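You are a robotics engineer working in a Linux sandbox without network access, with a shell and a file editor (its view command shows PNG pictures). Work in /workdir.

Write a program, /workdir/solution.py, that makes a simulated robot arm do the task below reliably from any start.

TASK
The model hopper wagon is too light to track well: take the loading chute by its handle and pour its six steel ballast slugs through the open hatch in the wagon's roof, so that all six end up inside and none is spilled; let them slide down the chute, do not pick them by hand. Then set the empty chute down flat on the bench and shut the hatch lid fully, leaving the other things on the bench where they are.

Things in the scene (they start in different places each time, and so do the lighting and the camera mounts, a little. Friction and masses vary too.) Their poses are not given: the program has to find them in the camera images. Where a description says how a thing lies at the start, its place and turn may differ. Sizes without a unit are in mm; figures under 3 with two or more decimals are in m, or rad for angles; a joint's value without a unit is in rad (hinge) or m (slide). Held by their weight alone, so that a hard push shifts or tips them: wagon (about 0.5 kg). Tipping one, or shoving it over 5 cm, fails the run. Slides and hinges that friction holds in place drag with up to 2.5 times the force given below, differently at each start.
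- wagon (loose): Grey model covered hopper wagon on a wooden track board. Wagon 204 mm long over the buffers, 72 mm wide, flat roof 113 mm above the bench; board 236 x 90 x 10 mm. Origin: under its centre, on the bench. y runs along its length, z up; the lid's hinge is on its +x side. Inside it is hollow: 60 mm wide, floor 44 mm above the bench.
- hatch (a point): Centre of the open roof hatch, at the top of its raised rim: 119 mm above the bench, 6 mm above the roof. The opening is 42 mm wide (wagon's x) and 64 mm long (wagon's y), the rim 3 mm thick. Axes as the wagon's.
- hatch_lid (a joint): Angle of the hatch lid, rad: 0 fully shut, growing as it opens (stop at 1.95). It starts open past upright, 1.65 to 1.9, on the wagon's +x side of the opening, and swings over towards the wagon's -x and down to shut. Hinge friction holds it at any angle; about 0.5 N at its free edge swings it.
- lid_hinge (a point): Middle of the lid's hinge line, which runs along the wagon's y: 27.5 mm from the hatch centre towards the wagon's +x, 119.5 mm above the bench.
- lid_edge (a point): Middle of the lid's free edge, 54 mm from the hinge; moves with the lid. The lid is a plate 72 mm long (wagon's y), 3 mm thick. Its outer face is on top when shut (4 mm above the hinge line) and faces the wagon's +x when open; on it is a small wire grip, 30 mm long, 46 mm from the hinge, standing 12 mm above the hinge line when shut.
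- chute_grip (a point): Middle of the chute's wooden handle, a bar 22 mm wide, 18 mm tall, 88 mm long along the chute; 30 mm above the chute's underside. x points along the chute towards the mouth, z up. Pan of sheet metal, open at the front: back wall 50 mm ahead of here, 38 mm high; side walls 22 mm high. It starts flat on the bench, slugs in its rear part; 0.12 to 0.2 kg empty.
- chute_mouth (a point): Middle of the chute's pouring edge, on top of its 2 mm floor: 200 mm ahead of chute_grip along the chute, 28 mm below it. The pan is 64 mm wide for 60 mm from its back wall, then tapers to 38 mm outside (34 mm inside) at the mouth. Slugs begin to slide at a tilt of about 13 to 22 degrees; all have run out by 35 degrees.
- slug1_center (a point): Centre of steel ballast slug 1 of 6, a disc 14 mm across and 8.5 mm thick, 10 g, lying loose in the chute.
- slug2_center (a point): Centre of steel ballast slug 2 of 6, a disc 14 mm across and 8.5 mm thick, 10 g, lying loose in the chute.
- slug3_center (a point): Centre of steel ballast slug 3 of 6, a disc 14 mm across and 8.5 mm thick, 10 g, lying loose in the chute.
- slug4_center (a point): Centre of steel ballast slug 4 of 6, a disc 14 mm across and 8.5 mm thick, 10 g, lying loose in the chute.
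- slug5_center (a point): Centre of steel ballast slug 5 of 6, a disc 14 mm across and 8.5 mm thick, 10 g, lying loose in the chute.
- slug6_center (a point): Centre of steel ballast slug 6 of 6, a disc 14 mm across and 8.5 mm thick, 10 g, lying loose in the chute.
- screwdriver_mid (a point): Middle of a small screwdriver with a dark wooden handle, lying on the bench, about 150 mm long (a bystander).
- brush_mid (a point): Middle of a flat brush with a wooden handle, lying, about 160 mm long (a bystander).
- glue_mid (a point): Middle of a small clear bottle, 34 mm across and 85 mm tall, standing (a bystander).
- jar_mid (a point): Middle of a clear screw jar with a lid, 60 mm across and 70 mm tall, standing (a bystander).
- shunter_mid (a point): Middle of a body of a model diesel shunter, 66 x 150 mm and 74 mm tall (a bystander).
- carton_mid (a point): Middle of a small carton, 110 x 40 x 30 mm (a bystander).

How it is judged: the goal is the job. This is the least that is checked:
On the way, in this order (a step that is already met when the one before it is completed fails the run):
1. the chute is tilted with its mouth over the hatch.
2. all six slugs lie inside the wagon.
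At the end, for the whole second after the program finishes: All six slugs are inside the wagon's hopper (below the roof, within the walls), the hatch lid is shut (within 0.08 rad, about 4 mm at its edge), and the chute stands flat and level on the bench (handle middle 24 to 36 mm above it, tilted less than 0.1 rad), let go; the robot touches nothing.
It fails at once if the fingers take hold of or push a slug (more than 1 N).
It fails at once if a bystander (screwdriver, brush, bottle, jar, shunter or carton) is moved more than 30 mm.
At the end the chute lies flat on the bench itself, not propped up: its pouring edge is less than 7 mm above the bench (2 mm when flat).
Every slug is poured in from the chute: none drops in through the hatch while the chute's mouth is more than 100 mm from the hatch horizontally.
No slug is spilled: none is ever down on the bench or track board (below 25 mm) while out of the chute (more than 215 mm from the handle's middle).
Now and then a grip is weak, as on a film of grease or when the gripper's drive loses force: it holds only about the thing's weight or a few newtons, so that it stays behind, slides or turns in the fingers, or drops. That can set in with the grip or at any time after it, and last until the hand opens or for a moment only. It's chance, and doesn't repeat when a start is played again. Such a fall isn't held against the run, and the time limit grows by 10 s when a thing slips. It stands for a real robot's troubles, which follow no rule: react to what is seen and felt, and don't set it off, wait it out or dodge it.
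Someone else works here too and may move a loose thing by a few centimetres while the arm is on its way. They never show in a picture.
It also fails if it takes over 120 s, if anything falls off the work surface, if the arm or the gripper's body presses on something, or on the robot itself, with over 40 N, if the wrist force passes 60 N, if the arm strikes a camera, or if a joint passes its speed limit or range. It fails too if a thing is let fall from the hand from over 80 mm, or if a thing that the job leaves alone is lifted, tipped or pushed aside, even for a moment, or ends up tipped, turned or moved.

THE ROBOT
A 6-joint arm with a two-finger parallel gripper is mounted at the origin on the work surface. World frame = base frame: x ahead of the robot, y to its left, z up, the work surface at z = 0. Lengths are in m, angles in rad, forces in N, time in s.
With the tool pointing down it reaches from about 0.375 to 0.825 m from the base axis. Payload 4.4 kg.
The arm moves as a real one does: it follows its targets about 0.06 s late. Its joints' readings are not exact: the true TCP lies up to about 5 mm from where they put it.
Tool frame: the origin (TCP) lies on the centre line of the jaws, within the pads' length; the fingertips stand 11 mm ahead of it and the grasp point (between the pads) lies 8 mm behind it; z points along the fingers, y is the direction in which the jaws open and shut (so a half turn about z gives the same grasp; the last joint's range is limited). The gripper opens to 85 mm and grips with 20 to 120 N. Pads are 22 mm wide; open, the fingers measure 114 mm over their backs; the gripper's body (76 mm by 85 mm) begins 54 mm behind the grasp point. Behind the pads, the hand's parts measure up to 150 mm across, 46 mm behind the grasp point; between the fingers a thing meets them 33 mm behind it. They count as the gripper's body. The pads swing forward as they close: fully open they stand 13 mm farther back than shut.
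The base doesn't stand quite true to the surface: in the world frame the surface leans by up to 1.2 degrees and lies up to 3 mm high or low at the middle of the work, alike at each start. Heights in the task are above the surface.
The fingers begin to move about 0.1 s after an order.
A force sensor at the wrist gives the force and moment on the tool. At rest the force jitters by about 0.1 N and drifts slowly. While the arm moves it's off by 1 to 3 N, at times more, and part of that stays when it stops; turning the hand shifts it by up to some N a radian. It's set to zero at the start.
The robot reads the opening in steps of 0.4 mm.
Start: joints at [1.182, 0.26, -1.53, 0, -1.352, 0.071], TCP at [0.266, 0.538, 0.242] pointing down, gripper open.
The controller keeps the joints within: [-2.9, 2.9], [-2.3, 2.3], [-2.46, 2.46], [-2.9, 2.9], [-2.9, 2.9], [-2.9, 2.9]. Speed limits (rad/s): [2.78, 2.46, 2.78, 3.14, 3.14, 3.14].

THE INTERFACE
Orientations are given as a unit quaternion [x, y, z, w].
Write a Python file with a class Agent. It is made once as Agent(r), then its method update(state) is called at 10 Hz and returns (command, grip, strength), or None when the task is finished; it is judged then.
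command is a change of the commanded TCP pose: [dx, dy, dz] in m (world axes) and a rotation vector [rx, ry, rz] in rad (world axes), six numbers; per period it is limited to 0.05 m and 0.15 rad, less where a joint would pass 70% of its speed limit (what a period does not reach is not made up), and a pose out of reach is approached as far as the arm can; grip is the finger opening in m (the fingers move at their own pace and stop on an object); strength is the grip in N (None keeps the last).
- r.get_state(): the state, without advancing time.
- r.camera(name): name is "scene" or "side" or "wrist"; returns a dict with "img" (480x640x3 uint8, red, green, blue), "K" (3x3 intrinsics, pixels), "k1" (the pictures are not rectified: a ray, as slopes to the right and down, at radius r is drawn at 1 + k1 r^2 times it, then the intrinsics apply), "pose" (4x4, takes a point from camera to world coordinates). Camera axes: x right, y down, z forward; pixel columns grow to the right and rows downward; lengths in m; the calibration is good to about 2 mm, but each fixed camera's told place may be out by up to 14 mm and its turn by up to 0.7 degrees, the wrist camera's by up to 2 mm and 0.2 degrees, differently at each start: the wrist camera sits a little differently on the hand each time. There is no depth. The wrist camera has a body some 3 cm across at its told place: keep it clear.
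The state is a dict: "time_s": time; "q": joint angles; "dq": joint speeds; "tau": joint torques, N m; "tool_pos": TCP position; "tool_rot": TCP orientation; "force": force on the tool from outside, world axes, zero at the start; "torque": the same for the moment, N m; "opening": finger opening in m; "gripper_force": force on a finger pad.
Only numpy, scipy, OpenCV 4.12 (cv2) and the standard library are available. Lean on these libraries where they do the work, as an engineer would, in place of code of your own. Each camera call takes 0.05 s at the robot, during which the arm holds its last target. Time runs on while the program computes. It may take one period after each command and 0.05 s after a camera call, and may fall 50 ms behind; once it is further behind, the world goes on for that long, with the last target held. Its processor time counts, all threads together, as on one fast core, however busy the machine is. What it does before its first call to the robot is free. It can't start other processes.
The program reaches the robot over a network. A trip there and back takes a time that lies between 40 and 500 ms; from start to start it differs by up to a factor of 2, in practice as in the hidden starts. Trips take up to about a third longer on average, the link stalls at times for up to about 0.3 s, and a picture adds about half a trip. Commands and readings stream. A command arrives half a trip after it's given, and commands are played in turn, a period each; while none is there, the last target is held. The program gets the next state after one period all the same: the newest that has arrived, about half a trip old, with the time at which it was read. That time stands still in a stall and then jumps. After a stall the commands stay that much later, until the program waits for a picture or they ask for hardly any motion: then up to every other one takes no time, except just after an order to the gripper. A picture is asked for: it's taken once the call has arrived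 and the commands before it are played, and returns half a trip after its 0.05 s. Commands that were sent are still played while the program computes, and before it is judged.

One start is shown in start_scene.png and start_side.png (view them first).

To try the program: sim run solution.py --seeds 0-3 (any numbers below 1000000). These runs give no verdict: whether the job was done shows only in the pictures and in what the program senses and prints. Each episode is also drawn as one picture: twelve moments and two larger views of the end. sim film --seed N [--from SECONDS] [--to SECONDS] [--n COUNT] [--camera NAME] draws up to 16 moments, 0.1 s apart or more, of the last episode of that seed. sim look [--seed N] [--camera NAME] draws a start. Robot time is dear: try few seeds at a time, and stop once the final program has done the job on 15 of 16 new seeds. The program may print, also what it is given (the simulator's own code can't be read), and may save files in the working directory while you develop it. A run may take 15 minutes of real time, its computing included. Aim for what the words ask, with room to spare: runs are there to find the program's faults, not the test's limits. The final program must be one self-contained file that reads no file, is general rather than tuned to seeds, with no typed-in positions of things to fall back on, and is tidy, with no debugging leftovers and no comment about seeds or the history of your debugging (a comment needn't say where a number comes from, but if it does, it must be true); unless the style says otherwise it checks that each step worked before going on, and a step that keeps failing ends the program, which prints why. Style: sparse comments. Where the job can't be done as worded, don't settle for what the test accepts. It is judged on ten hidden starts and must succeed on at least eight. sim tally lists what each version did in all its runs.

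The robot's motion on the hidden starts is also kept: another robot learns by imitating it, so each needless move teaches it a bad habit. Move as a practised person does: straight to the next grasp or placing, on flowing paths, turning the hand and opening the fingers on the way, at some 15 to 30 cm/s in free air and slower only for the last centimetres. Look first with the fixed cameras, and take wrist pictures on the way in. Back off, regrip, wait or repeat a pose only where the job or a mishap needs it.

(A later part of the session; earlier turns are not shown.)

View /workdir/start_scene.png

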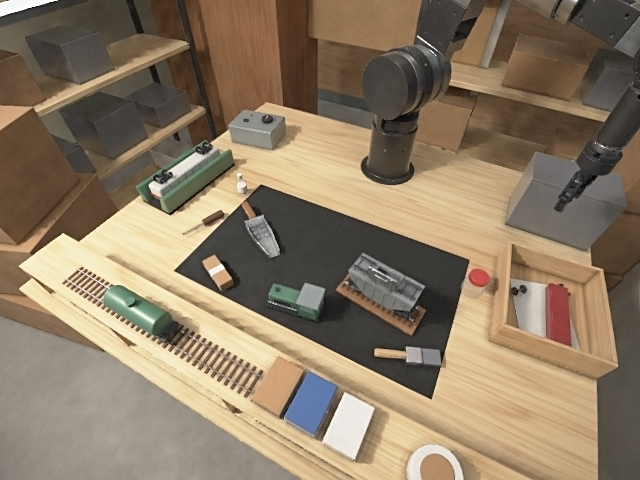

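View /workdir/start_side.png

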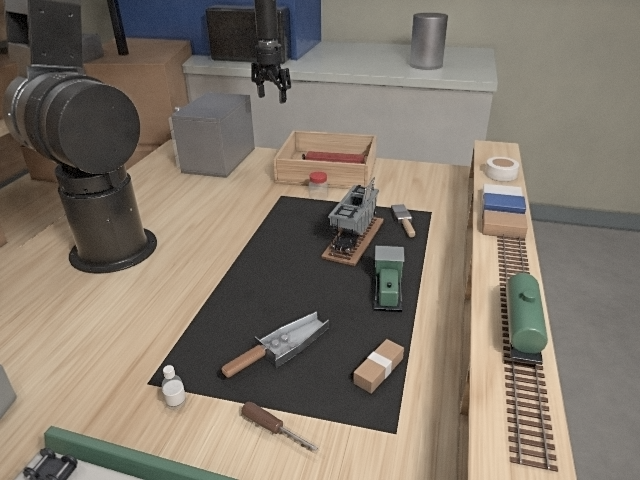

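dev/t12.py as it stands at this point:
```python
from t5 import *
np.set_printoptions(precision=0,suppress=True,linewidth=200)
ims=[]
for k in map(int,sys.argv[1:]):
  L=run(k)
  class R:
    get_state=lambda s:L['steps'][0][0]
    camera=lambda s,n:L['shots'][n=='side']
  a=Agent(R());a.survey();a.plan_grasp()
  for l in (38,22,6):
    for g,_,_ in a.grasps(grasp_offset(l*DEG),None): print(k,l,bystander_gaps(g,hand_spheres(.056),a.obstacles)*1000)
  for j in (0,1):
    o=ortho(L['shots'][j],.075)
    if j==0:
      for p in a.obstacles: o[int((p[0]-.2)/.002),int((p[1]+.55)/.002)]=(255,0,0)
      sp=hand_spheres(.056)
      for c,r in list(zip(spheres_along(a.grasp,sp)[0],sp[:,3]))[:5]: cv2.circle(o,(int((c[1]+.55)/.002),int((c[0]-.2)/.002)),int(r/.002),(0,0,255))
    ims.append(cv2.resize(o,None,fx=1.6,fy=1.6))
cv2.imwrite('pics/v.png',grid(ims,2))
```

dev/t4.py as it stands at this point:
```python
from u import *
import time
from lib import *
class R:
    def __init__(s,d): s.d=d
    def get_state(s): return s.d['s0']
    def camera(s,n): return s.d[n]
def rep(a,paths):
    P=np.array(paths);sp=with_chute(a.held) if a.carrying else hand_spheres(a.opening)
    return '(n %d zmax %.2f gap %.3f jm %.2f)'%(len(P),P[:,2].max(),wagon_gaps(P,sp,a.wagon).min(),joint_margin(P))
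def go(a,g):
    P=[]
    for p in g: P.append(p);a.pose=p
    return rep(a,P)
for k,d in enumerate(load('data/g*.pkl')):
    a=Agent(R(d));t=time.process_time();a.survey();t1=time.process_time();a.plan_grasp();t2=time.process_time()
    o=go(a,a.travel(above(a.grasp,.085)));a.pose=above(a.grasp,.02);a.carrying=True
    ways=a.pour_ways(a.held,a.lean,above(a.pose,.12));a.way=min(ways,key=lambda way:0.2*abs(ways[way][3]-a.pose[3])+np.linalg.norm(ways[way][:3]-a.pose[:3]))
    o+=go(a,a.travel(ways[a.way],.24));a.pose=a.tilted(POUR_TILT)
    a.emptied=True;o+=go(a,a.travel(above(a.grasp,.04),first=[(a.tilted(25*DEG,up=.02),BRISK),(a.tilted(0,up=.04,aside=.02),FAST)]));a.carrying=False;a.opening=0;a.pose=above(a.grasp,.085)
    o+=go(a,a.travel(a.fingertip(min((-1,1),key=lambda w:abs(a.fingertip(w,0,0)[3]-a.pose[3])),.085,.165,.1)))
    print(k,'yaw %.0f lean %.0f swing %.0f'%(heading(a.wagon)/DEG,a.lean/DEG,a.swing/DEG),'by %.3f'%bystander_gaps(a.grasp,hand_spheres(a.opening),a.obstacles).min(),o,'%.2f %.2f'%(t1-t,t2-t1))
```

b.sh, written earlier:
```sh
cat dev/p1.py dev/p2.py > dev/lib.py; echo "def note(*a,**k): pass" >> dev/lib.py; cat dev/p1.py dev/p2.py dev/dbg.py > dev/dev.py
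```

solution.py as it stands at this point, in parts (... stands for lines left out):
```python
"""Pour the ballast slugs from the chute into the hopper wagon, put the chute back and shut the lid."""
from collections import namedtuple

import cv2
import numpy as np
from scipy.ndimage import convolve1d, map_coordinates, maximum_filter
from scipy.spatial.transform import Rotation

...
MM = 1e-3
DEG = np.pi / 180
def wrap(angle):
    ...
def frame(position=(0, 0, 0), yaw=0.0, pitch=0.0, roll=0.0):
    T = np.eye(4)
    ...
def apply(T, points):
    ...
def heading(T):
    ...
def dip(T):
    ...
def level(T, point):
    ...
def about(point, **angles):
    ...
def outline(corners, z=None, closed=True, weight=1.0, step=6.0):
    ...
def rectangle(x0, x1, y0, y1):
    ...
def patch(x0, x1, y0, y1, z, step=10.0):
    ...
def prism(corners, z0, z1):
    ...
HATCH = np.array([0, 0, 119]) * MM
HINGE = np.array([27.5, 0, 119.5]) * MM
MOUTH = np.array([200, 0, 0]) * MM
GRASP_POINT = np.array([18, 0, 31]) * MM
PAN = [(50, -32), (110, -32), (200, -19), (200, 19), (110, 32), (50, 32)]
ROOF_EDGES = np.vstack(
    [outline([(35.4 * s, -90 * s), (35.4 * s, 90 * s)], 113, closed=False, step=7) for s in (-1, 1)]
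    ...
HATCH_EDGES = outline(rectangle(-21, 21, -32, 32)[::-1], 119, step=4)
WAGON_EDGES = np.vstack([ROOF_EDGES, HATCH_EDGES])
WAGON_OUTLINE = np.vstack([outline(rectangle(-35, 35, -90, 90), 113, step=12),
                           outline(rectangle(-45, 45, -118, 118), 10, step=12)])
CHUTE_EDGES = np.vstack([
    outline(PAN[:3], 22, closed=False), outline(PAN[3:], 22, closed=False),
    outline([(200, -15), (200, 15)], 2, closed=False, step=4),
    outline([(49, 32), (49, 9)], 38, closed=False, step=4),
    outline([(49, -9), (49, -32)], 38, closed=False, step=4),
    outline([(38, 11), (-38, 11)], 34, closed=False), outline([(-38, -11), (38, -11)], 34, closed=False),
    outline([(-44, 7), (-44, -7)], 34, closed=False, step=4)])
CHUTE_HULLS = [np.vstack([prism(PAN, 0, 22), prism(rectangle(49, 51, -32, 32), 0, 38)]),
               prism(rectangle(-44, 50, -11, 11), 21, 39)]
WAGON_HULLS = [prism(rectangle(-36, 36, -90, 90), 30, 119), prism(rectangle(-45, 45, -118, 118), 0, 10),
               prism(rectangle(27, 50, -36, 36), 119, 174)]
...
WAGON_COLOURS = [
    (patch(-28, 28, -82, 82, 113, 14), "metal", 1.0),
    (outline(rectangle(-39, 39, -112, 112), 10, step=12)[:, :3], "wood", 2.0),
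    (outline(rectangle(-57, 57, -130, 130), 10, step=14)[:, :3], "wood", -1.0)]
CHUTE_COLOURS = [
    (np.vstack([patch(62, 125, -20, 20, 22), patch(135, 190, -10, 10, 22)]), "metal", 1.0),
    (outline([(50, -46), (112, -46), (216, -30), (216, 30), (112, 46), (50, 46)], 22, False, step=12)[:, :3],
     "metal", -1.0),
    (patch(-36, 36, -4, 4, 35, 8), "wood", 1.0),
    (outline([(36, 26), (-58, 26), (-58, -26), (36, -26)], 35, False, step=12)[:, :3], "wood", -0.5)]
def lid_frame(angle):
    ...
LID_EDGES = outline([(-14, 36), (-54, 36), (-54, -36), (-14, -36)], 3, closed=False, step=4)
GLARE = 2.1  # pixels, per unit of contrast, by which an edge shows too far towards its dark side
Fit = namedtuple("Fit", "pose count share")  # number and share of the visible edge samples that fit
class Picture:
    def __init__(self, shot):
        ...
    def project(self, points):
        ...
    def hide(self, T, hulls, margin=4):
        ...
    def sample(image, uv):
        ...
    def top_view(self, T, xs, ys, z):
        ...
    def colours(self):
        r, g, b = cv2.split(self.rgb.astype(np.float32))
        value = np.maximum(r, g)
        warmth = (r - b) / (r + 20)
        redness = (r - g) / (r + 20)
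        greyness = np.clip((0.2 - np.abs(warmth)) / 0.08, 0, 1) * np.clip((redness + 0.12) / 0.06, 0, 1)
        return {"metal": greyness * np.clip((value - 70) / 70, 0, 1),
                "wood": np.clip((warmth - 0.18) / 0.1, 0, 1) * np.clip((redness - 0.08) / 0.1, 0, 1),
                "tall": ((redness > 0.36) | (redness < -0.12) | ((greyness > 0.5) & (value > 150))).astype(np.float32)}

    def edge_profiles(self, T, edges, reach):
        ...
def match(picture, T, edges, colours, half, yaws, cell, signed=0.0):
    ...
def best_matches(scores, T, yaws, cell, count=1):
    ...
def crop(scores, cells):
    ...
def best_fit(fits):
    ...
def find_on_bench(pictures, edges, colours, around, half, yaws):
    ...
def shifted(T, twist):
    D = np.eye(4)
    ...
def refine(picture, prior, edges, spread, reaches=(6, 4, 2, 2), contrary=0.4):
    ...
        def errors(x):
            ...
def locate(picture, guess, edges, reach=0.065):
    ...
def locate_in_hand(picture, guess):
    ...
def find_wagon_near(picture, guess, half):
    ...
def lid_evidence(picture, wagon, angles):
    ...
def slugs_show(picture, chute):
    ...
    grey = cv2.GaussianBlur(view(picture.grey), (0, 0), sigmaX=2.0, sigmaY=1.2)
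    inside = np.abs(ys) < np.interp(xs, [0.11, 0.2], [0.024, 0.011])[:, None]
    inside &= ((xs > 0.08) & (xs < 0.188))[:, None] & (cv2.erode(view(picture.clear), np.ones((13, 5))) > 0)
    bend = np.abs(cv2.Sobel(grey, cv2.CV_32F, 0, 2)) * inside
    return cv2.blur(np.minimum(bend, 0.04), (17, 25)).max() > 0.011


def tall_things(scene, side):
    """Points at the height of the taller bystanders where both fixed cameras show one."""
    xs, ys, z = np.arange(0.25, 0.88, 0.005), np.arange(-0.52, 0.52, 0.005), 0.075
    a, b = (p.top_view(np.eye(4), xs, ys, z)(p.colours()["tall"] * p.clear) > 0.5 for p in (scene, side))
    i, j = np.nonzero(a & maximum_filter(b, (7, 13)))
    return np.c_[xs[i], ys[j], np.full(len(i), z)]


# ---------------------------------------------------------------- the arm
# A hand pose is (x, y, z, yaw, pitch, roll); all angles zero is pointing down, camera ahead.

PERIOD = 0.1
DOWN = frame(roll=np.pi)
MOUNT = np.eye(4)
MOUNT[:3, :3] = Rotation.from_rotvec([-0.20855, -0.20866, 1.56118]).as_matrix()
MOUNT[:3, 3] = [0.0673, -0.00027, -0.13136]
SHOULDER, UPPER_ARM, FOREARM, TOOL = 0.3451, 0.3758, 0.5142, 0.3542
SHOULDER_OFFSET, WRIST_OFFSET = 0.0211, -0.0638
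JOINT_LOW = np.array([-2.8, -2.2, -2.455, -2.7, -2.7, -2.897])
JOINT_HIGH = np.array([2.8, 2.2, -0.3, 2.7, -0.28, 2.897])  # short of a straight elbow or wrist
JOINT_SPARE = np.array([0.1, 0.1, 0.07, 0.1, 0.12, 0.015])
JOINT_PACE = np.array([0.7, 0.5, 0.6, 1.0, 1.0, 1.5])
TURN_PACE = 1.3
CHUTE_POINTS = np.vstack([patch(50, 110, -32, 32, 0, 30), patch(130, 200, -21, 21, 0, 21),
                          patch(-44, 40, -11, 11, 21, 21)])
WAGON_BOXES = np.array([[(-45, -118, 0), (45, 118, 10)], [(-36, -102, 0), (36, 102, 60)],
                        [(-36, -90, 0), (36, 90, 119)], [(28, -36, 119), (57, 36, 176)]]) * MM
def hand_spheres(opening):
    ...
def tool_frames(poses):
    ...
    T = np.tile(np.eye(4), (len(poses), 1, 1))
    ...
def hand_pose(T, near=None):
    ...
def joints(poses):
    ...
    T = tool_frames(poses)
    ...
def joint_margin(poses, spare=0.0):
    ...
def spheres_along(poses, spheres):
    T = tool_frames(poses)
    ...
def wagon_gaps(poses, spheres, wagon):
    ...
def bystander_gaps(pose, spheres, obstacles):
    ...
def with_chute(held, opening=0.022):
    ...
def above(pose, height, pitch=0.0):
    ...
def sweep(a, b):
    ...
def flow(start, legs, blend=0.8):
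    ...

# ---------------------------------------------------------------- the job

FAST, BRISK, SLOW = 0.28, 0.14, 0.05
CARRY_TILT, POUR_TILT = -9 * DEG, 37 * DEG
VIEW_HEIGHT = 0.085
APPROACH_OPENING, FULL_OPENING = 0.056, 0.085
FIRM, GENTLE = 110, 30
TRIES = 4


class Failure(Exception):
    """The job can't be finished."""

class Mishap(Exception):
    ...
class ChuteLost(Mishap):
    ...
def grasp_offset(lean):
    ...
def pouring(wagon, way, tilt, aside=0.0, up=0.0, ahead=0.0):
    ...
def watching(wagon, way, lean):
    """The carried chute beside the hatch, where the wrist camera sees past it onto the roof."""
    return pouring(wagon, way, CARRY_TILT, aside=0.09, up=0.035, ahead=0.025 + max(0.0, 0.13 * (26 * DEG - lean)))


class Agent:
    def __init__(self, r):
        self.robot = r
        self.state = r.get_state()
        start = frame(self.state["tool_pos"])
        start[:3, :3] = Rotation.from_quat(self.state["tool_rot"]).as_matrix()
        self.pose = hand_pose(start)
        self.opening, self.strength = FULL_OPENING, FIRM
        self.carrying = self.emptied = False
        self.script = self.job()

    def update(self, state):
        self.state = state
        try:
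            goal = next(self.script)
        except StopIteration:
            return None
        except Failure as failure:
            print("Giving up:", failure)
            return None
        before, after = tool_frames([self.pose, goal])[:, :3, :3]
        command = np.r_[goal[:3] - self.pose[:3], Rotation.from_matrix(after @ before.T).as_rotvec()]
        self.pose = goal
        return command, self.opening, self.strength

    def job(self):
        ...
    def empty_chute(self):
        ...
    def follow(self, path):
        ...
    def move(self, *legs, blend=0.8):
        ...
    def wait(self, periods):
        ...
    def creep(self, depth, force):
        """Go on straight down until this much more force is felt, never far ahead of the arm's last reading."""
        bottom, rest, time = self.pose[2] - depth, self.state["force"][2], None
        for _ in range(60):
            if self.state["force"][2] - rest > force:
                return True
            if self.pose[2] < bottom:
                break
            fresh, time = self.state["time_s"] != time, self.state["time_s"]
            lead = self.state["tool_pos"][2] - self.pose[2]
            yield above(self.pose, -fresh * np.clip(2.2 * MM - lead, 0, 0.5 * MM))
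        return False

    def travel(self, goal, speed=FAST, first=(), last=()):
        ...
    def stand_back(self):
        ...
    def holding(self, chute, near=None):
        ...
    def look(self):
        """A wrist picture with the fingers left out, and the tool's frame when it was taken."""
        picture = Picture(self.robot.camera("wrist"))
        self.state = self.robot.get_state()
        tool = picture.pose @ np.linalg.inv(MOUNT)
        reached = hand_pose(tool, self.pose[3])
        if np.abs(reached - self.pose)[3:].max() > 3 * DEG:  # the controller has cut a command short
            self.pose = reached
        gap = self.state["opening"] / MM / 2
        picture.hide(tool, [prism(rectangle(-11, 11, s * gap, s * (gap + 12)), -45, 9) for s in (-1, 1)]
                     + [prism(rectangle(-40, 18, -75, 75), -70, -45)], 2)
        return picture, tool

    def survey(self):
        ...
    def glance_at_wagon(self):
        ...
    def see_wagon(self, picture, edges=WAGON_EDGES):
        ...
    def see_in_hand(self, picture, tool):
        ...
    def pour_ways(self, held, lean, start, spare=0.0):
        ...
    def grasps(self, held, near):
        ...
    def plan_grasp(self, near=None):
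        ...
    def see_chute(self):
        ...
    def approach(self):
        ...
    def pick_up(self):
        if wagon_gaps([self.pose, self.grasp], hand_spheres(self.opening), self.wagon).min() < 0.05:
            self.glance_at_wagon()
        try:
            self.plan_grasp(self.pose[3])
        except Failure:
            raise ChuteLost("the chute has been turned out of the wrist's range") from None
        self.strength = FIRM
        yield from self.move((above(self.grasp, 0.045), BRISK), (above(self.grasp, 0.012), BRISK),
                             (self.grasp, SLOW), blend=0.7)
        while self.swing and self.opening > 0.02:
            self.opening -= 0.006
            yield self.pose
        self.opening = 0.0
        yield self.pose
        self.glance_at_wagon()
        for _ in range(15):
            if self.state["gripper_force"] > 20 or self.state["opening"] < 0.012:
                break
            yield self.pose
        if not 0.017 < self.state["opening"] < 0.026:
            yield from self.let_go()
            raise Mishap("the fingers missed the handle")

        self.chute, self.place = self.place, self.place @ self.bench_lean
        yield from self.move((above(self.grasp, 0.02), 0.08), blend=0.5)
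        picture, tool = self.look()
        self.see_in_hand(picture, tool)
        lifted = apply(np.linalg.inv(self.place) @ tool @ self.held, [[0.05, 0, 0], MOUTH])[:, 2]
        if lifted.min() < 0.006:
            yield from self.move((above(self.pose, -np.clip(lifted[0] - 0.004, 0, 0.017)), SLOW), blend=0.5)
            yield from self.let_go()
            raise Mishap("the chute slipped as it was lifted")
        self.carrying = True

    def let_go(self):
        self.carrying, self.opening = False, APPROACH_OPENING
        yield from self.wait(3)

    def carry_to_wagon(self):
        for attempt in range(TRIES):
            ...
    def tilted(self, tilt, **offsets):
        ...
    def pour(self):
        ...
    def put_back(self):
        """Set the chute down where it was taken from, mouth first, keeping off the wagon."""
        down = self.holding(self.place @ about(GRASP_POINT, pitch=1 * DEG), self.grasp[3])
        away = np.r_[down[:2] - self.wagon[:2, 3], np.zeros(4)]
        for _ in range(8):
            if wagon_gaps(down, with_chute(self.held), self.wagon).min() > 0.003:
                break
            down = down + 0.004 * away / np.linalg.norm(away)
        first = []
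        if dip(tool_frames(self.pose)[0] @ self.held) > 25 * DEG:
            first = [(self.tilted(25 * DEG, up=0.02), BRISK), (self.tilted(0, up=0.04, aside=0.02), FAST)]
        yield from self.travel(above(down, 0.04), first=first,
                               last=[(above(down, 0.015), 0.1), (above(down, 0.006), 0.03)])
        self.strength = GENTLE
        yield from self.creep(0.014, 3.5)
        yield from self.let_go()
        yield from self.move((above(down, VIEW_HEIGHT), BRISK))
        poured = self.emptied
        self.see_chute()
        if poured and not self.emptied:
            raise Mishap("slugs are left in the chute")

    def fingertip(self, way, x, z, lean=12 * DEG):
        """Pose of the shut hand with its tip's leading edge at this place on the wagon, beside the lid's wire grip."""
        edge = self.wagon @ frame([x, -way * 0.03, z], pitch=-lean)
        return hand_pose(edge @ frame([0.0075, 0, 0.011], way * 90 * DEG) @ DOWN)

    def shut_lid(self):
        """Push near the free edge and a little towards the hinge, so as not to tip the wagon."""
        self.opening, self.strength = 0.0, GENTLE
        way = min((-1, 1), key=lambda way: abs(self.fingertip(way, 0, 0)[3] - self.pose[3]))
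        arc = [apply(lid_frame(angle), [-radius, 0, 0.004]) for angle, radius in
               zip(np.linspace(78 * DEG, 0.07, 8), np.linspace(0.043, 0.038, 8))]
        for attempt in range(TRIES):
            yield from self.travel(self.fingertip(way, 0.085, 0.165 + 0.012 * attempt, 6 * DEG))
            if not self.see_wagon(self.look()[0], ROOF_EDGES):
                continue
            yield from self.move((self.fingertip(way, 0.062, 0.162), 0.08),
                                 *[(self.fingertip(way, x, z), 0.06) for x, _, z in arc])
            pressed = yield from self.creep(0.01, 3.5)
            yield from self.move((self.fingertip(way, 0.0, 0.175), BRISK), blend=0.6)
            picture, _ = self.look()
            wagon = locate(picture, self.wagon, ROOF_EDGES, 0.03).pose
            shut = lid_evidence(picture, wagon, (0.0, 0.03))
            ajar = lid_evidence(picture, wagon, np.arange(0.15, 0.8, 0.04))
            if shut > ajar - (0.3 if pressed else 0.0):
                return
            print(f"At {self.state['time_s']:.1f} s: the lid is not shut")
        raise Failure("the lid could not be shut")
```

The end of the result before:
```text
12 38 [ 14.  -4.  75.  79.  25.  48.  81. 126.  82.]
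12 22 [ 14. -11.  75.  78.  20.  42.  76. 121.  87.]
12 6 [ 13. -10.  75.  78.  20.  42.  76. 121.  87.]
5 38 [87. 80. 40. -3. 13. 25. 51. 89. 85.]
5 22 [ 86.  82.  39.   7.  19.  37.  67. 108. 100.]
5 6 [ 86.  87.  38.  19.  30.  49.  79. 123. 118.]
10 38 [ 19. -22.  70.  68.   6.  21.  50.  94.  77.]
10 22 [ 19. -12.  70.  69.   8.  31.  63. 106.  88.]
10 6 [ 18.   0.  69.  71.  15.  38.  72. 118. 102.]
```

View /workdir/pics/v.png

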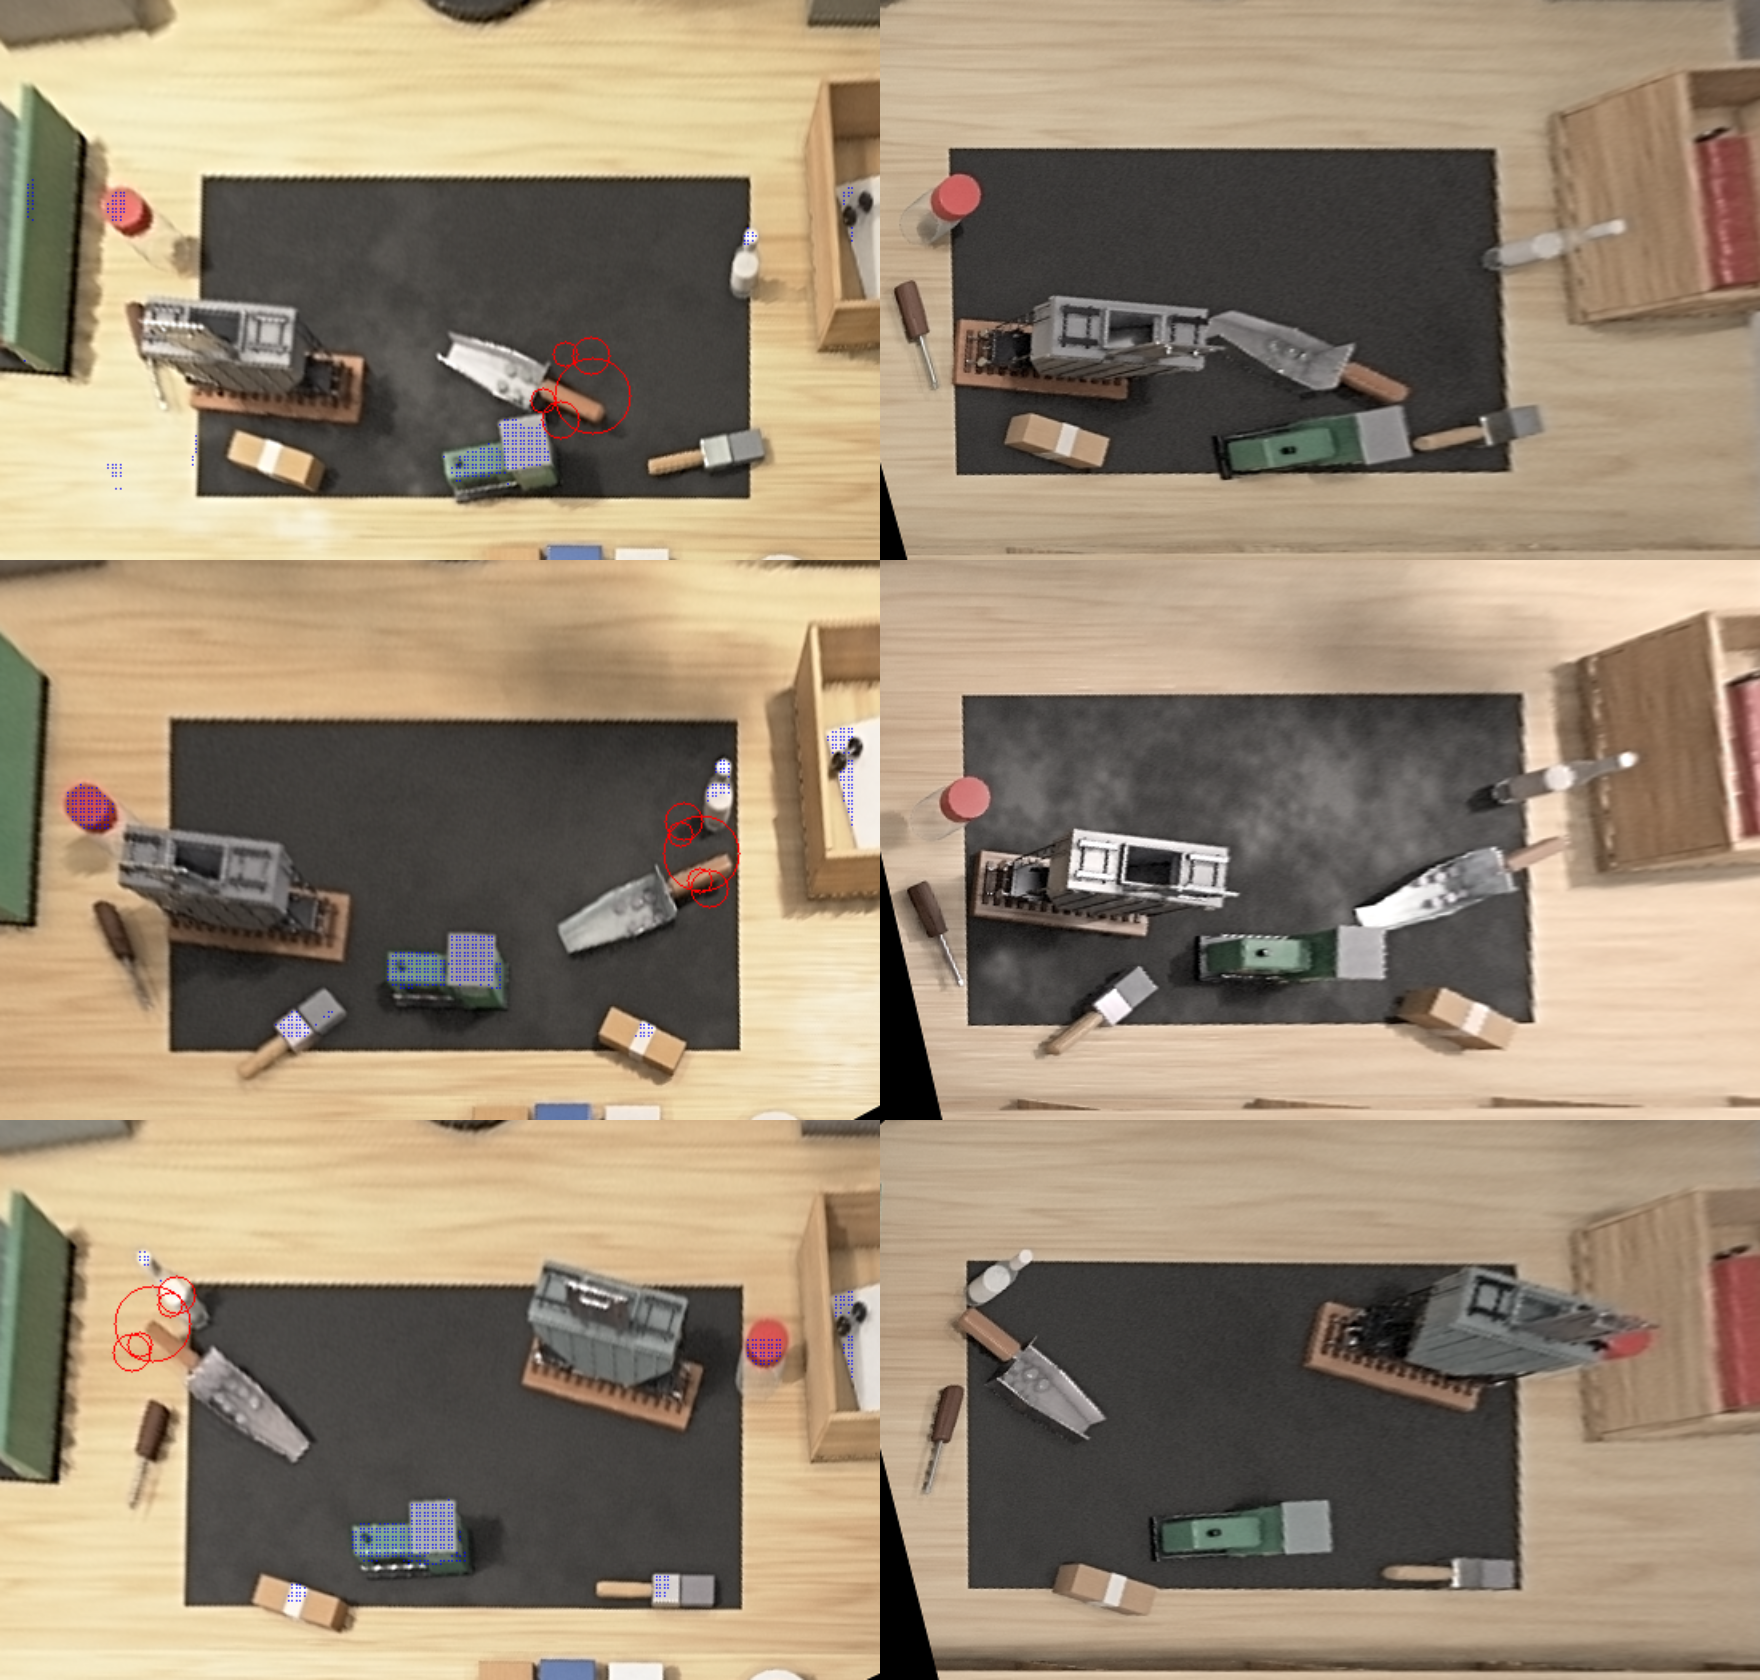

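```bash
cd /workdir; python3 - <<'E'
s=open('solution.py').read()
def R(a,b):
    global s
    assert a in s,a
    s=s.replace(a,b)
R('''                "tall": ((redness > 0.36) | (redness < -0.12) | ((greyness > 0.5) & (value > 150))).astype(np.float32)}''',
'''                "paint": ((redness > 0.36) | (redness < -0.12)).astype(np.float32),
                "white": ((greyness > 0.5) & (value > 130)).astype(np.float32)}''')
a=s.index("def tall_things");b=s.index("# ---------------------------------------------------------------- the arm")
s=s[:a]+'''def tall_things(scene, side):
    """Points at the height of the taller bystanders where both fixed cameras show one standing."""
    xs, ys, top = np.arange(0.25, 0.88, 0.005), np.arange(-0.52, 0.52, 0.005), 0.075
    masks = []
    for picture in (scene, side):
        cues = picture.colours()
        high, low = (picture.top_view(np.eye(4), xs, ys, z) for z in (top, 0.03))
        body = maximum_filter(low(cues["paint"] + cues["white"]), 3)
        masks.append(high(picture.clear) * (high(cues["paint"]) + high(cues["white"]) * body) > 0.5)
    i, j = np.nonzero(masks[0] & maximum_filter(masks[1], (11, 17)))
    return np.c_[xs[i], ys[j], np.full(len(i), top)]


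'''+s[b:]
R("ahead=0.025 + max(0.0, 0.13 *","ahead=0.04 + max(0.0, 0.1 *")
R("""[prism(rectangle(-40, 18, -75, 75), -70, -45)], 2)""","""[prism(rectangle(-40, 19, -gap - 22, gap + 22), -70, -42),
                        prism(rectangle(-40, 8, -75, 75), -70, -35)], 2)""")
R("""        self.state = state
        try:""","""        self.state = state
        self.forces.append(state["force"][2])
        try:""")
R("        self.carrying = self.emptied = False\n","        self.carrying = self.emptied = False\n        self.forces = deque(maxlen=5)\n")
R("import namedtuple","import deque, namedtuple")
R("""self.pose[2] - depth, self.state["force"][2], None""","self.pose[2] - depth, np.median(self.forces), None")
R("self.creep(0.014, 3.5)","self.creep(0.011, 2.0)");R("(above(down, 0.006), 0.03)","(above(down, 0.005), 0.03)")
R("FIRM, GENTLE = 110, 30","FIRM, GENTLE = 110, 35")
R("""        if lifted.min() < 0.006:
""","""        askew = abs(heading(np.linalg.inv(grasp_offset(self.lean)) @ self.held))
        if lifted.min() < 0.006:
""")
R("""            raise Mishap("the chute slipped as it was lifted")
""","""            raise Mishap("the chute slipped as it was lifted")
        if self.swing and askew > 1.5 * DEG:
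            turn = about([0.08, 0, 0], yaw=np.sign(joints(self.pose)[0, 5]) * (askew + 4 * DEG))
            self.chute = self.chute @ turn
            self.grasp = hand_pose(self.chute @ np.linalg.inv(grasp_offset(self.lean)), self.pose[3])
            yield from self.move((above(self.grasp, 0.024 - lifted[0]), SLOW), blend=0.5)
            yield from self.let_go()
            raise Mishap("the handle jammed askew, so the chute is turned to be taken squarely")
""")
R('''    def fingertip(self, way, x, z, lean=12 * DEG):
        """Pose of the shut hand with its tip's leading edge at this place on the wagon, beside the lid's wire grip."""
        edge = self.wagon @ frame([x, -way * 0.03, z], pitch=-lean)''','''    def fingertip(self, way, x, z, lean=12 * DEG, back=0.03):
        """Pose of the shut hand with its tip's leading edge at this place on the wagon, beside the lid's wire grip."""
        edge = self.wagon @ frame([x, -way * back, z], pitch=-lean)''')
R("self.fingertip(way, 0.085, 0.165 + 0.012 * attempt, 6 * DEG))","self.fingertip(way, 0.065, 0.2 + 0.012 * attempt, 6 * DEG, 0.022))")
R("""self.move((self.fingertip(way, 0.062, 0.162), 0.08),""","""self.move((self.fingertip(way, 0.068, 0.162), 0.1),""")
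R("""self.move((self.fingertip(way, 0.0, 0.175), BRISK), blend=0.6)""","""self.move((self.fingertip(way, -0.01, 0.2, back=0.022), BRISK), blend=0.6)""")
R("""            wagon = locate(picture, self.wagon, ROOF_EDGES, 0.03).pose
""","""            wagon = locate(picture, self.wagon, ROOF_EDGES, 0.045).pose
""")
open('solution.py','w').write(s)
E
sh dev/b.sh; python3 dev/t12.py 12 5 10; python3 dev/t4.py | cut -c1-150; sim run dev/dev.py --seeds 9,19,20,21
```

```text
12 38 [ 14.  -4.  75.  79.  25.  48.  81. 126.  82.]
12 22 [ 14. -11.  75.  78.  20.  42.  76. 121.  87.]
12 6 [ 13. -10.  75.  78.  20.  42.  76. 121.  87.]
5 38 [102.  88.  59.  18.  16.  25.  51.  93.  94.]
5 22 [101.  93.  58.  26.  29.  41.  67. 108. 115.]
5 6 [101.  99.  57.  37.  46.  61.  88. 129. 134.]
10 38 [  2. -23.  57.  60.   4.  21.  50.  94.  73.]
10 22 [  1. -23.  57.  59.   2.  28.  63. 106.  79.]
10 6 [  1. -17.  57.  60.   5.  32.  68. 116.  88.]
0 yaw -16 lean 26 swing 20 by 0.090 (n 43 zmax 0.24 gap 0.035 jm 0.04)(n 42 zmax 0.17 gap 0.031 jm 0.03)(n 39 zmax 0.26 gap 0.008 jm 0.03)(n 24 zmax 0
1 yaw -13 lean 14 swing 0 by 0.229 (n 32 zmax 0.24 gap 0.085 jm 0.21)(n 30 zmax 0.21 gap 0.042 jm 0.15)(n 30 zmax 0.26 gap 0.005 jm 0.19)(n 32 zmax 0.
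2 yaw 15 lean 34 swing 0 by 0.118 (n 36 zmax 0.24 gap 0.216 jm 0.31)(n 41 zmax 0.16 gap 0.029 jm 0.22)(n 38 zmax 0.26 gap 0.008 jm 0.29)(n 24 zmax 0.1
3 yaw 3 lean 38 swing 0 by 0.032 (n 34 zmax 0.24 gap 0.025 jm 0.36)(n 33 zmax 0.23 gap 0.011 jm 0.30)(n 37 zmax 0.26 gap 0.008 jm 0.33)(n 22 zmax 0.21
4 yaw -15 lean 26 swing 0 by 0.050 (n 39 zmax 0.24 gap 0.030 jm 0.73)(n 33 zmax 0.23 gap 0.020 jm 0.34)(n 36 zmax 0.26 gap 0.008 jm 0.49)(n 17 zmax 0.
5 yaw -7 lean 38 swing 0 by 0.016 (n 27 zmax 0.24 gap 0.445 jm 0.64)(n 29 zmax 0.16 gap 0.037 jm 0.53)(n 30 zmax 0.26 gap 0.008 jm 0.61)(n 28 zmax 0.1
6 yaw -4 lean 38 swing 0 by 0.040 (n 41 zmax 0.24 gap 0.038 jm 0.60)(n 35 zmax 0.19 gap 0.030 jm 0.41)(n 33 zmax 0.26 gap 0.008 jm 0.63)(n 21 zmax 0.1
7 yaw -10 lean 38 swing 0 by 0.144 (n 24 zmax 0.24 gap 0.111 jm 0.42)(n 35 zmax 0.21 gap 0.028 jm 0.44)(n 41 zmax 0.26 gap 0.008 jm 0.45)(n 24 zmax 0.
8 yaw 9 lean 38 swing 0 by 0.235 (n 34 zmax 0.24 gap 0.084 jm 0.09)(n 31 zmax 0.16 gap 0.037 jm 0.08)(n 42 zmax 0.26 gap 0.008 jm 0.08)(n 31 zmax 0.23
9 yaw 10 lean 26 swing 20 by 0.063 (n 33 zmax 0.24 gap 0.325 jm 0.04)(n 35 zmax 0.16 gap 0.032 jm 0.03)(n 34 zmax 0.26 gap 0.008 jm 0.03)(n 23 zmax 0.
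10 yaw -12 lean 34 swing 0 by 0.019 (n 41 zmax 0.24 gap 0.046 jm 0.59)(n 24 zmax 0.16 gap 0.037 jm 0.48)(n 26 zmax 0.26 gap 0.008 jm 0.56)(n 24 zmax 0
11 yaw -17 lean 38 swing 0 by 0.136 (n 43 zmax 0.24 gap 0.051 jm 0.65)(n 40 zmax 0.21 gap 0.036 jm 0.17)(n 43 zmax 0.26 gap 0.008 jm 0.36)(n 25 zmax 0
12 yaw -11 lean 38 swing 0 by 0.107 (n 28 zmax 0.24 gap 0.081 jm 0.57)(n 27 zmax 0.16 gap 0.028 jm 0.52)(n 33 zmax 0.26 gap 0.008 jm 0.53)(n 25 zmax 0
13 yaw -9 lean 38 swing 0 by 0.081 (n 33 zmax 0.24 gap 0.238 jm 0.47)(n 27 zmax 0.16 gap 0.033 jm 0.43)(n 26 zmax 0.26 gap 0.008 jm 0.44)(n 21 zmax 0.
14 yaw 14 lean 18 swing 0 by 0.021 (n 31 zmax 0.24 gap 0.134 jm 0.83)(n 37 zmax 0.23 gap 0.036 jm 0.45)(n 45 zmax 0.26 gap 0.008 jm 0.22)(n 20 zmax 0.
15 yaw -15 lean 2 swing 0 by -0.013 (n 47 zmax 0.24 gap 0.031 jm 0.74)(n 37 zmax 0.21 gap 0.036 jm 0.09)(n 34 zmax 0.26 gap 0.005 jm 0.31)(n 27 zmax 0
seed 9: ran (41.73 s, 1.79 s of it while the program computed)
  peaks (forces smoothed over 0.04 s; joint_speed as a share of its limit): {'wrist_N': 15.07, 'joint_speed': 0.4}
  printed:
    log 15
    0.0 plan 26 20 0.309 0.063
    5.3 chute [571.3 246.5 -2.0 | -146.8 0.7 0.4] 72 0.889 from [570.0 255.0 0.0 | -148.0 0.0 0.0]
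    5.3 plan 22 18 0.307 0.0667
    8.1 glance [538.8 -225.1 -0.0 | 10.0 -0.0 0.0] 2.31
    9.6 hand [0.5 -0.4 -0.6 | -3.7 1.0 0.1] 43 0.935
    At 10.7 s: the handle jammed askew, so the chute is turned to be taken squarely
    12.3 chute [543.1 269.4 -3.5 | -125.8 0.2 0.3] 70 0.875 from [545.2 271.1 -2.2 | -121.1 0.0 0.0]
    12.3 plan 26 0 0.32 0.0582
    13.9 glance [539.3 -225.0 -0.0 | 9.7 -0.0 0.0] 2.43
    15.4 hand [-0.0 -1.5 0.3 | 0.2 0.6 0.2] 42 0.84
    19.2 hand [-0.6 -1.4 1.3 | 0.2 1.1 0.3] 41 0.82
    19.2 wagon [536.3 -231.9 0.3 | 9.1 0.0 0.0] 120 0.845 from [539.3 -225.1 -0.0 | 9.7 -0.0 0.0]
    24.1 hand [-0.6 -1.5 -0.0 | -0.1 1.3 0.3] 46 0.92 mouth [-2.0 16.3 127.6 | -85.3 37.1 -0.2]
    29.5 creep True -3.57 1.39
    31.4 chute [541.4 267.5 -2.8 | -125.8 1.4 0.2] 70 0.897 from [542.9 269.4 -3.6 | -125.8 0.0 0.0]
    34.3 wagon [534.6 -231.9 -1.2 | 8.5 0.0 0.0] 81 0.664 from [536.3 -231.9 0.3 | 9.1 0.0 0.0]
    38.9 creep True -5.23 1.79
    40.2 wagon [525.1 -216.5 10.0 | 9.9 0.0 0.0] 57 0.613 from [534.6 -231.9 -1.2 | 8.5 0.0 0.0]
    40.2 lid 0.219
    40.2 lid 0.477
    Done: the chute is empty and flat on the bench, and the lid is shut.
seed 19: ran (35.68 s, 1.68 s of it while the program computed)
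  peaks (forces smoothed over 0.04 s; joint_speed as a share of its limit): {'wrist_N': 16.85, 'joint_speed': 0.37}
  printed:
    log 16
    0.0 plan 38 0 0.0532 0.133
    4.9 chute [504.2 149.9 -5.9 | 67.8 0.3 0.0] 62 0.925 from [500.0 160.0 0.0 | 68.0 0.0 0.0]
    4.9 plan 38 0 0.0486 0.133
    6.7 glance [457.3 -111.5 -0.0 | -14.9 0.0 0.0] 2.84
    8.5 hand [-2.3 0.3 0.3 | -0.2 3.6 0.2] 67 0.957
    12.8 hand [-2.0 0.0 -0.2 | -0.0 3.6 0.2] 64 0.914
    12.8 wagon [451.9 -103.9 -5.3 | -15.2 0.0 0.0] 142 0.755 from [453.0 -110.8 -0.0 | -14.7 0.0 0.0]
    17.7 hand [-2.6 0.3 1.3 | -0.1 5.0 0.2] 62 0.886 mouth [-1.1 -17.3 127.4 | 84.9 38.3 -0.1]
    23.9 creep True -3.08 1.4
    25.9 chute [503.9 149.5 -5.6 | 67.8 0.4 -0.1] 62 0.886 from [504.2 150.0 -6.0 | 67.8 0.0 0.0]
    28.8 wagon [453.5 -99.7 -5.8 | -15.7 0.0 0.0] 78 0.629 from [451.9 -103.9 -5.3 | -15.2 0.0 0.0]
    32.7 creep True -2.38 1.08
    34.2 wagon [449.6 -104.6 -5.7 | -16.2 0.0 0.0] 80 0.792 from [453.5 -99.7 -5.8 | -15.7 0.0 0.0]
    34.2 lid 1
    34.2 lid 0.772
    Done: the chute is empty and flat on the bench, and the lid is shut.
seed 20: ran (31.95 s, 1.49 s of it while the program computed)
  peaks (forces smoothed over 0.04 s; joint_speed as a share of its limit): {'wrist_N': 19.14, 'joint_speed': 0.31}
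  printed:
    log 18
    0.0 plan 22 0 0.308 0.0962
    4.1 chute [402.6 236.8 -5.2 | -11.7 -0.5 -0.1] 76 0.974 from [405.0 240.0 0.0 | -12.0 0.0 0.0]
    4.1 plan 22 0 0.307 0.0961
    5.8 glance [494.7 -243.1 -0.0 | 2.1 -0.0 0.0] 2.26
    7.5 hand [-0.9 -1.0 -0.3 | 0.0 0.1 0.0] 41 0.932
    10.6 hand [-0.6 -1.1 -0.8 | 0.1 -0.0 -0.0] 40 0.909
    10.6 wagon [490.3 -244.0 0.1 | 0.5 0.0 0.0] 116 0.835 from [490.0 -248.2 -0.0 | -0.5 -0.0 -0.0]
    15.6 hand [-1.3 -1.1 -0.6 | 0.1 1.2 -0.0] 39 0.848 mouth [-1.4 18.4 126.6 | -85.1 38.2 -0.1]
    20.4 creep True -3.61 1.31
    22.2 chute [403.3 237.0 -5.4 | -11.8 -0.6 -0.0] 75 0.962 from [402.3 236.9 -5.0 | -11.7 0.0 0.0]
    25.4 wagon [487.9 -247.6 -5.8 | 0.4 0.0 0.0] 84 0.564 from [490.3 -244.0 0.1 | 0.5 0.0 0.0]
    29.0 creep True -1.8 0.767
    30.5 wagon [485.9 -243.1 -4.1 | 1.0 0.0 0.0] 63 0.624 from [487.9 -247.6 -5.8 | 0.4 0.0 0.0]
    30.5 lid 0.895
    30.5 lid 0.719
    Done: the chute is empty and flat on the bench, and the lid is shut.
seed 21: ran (39.48 s, 1.81 s of it while the program computed)
  peaks (forces smoothed over 0.04 s; joint_speed as a share of its limit): {'wrist_N': 16.3, 'joint_speed': 0.23}
  printed:
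    log 17
    0.0 plan 22 0 0.233 0.228
    5.6 chute [409.2 -108.5 -3.7 | -75.4 -0.4 0.2] 71 0.91 from [415.0 -110.0 0.0 | -76.0 0.0 0.0]
    5.6 plan 18 0 0.236 0.223
    7.3 glance [593.4 248.0 0.0 | -13.8 -0.0 0.0] 3.03
    8.9 hand [-0.7 -0.8 0.4 | 0.1 0.2 0.0] 41 0.976
    13.3 hand [-0.5 -0.7 -0.0 | 0.0 0.1 0.0] 36 0.857
    13.3 wagon [601.1 244.5 -0.4 | -14.8 0.0 0.0] 103 0.851 from [593.4 248.0 0.0 | -13.8 -0.0 0.0]
    18.5 hand [-1.7 -0.9 1.4 | -0.0 1.8 0.0] 40 0.952 mouth [-1.7 18.9 127.2 | -85.1 38.7 -0.0]
    26.5 creep True -4.17 1.44
    28.5 chute [410.2 -109.1 -3.6 | -75.5 -0.4 0.3] 74 0.925 from [409.1 -108.4 -3.6 | -75.4 0.0 0.0]
    32.0 wagon [600.1 244.3 -4.0 | -14.8 0.0 0.0] 93 0.721 from [601.1 244.5 -0.4 | -14.8 0.0 0.0]
    36.5 creep True -4.05 1.68
    37.9 wagon [598.4 238.4 -4.2 | -14.2 0.0 0.0] 82 0.739 from [600.1 244.3 -4.0 | -14.8 0.0 0.0]
    37.9 lid 0.577
    37.9 lid 0.518
    Done: the chute is empty and flat on the bench, and the lid is shut.
seed 9 drawn, picture: /workdir/pics/film_37_9.png
seed 19 drawn, picture: /workdir/pics/film_37_19.png
seed 20 drawn, picture: /workdir/pics/film_37_20.png
seed 21 drawn, picture: /workdir/pics/film_37_21.png
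4 run
```

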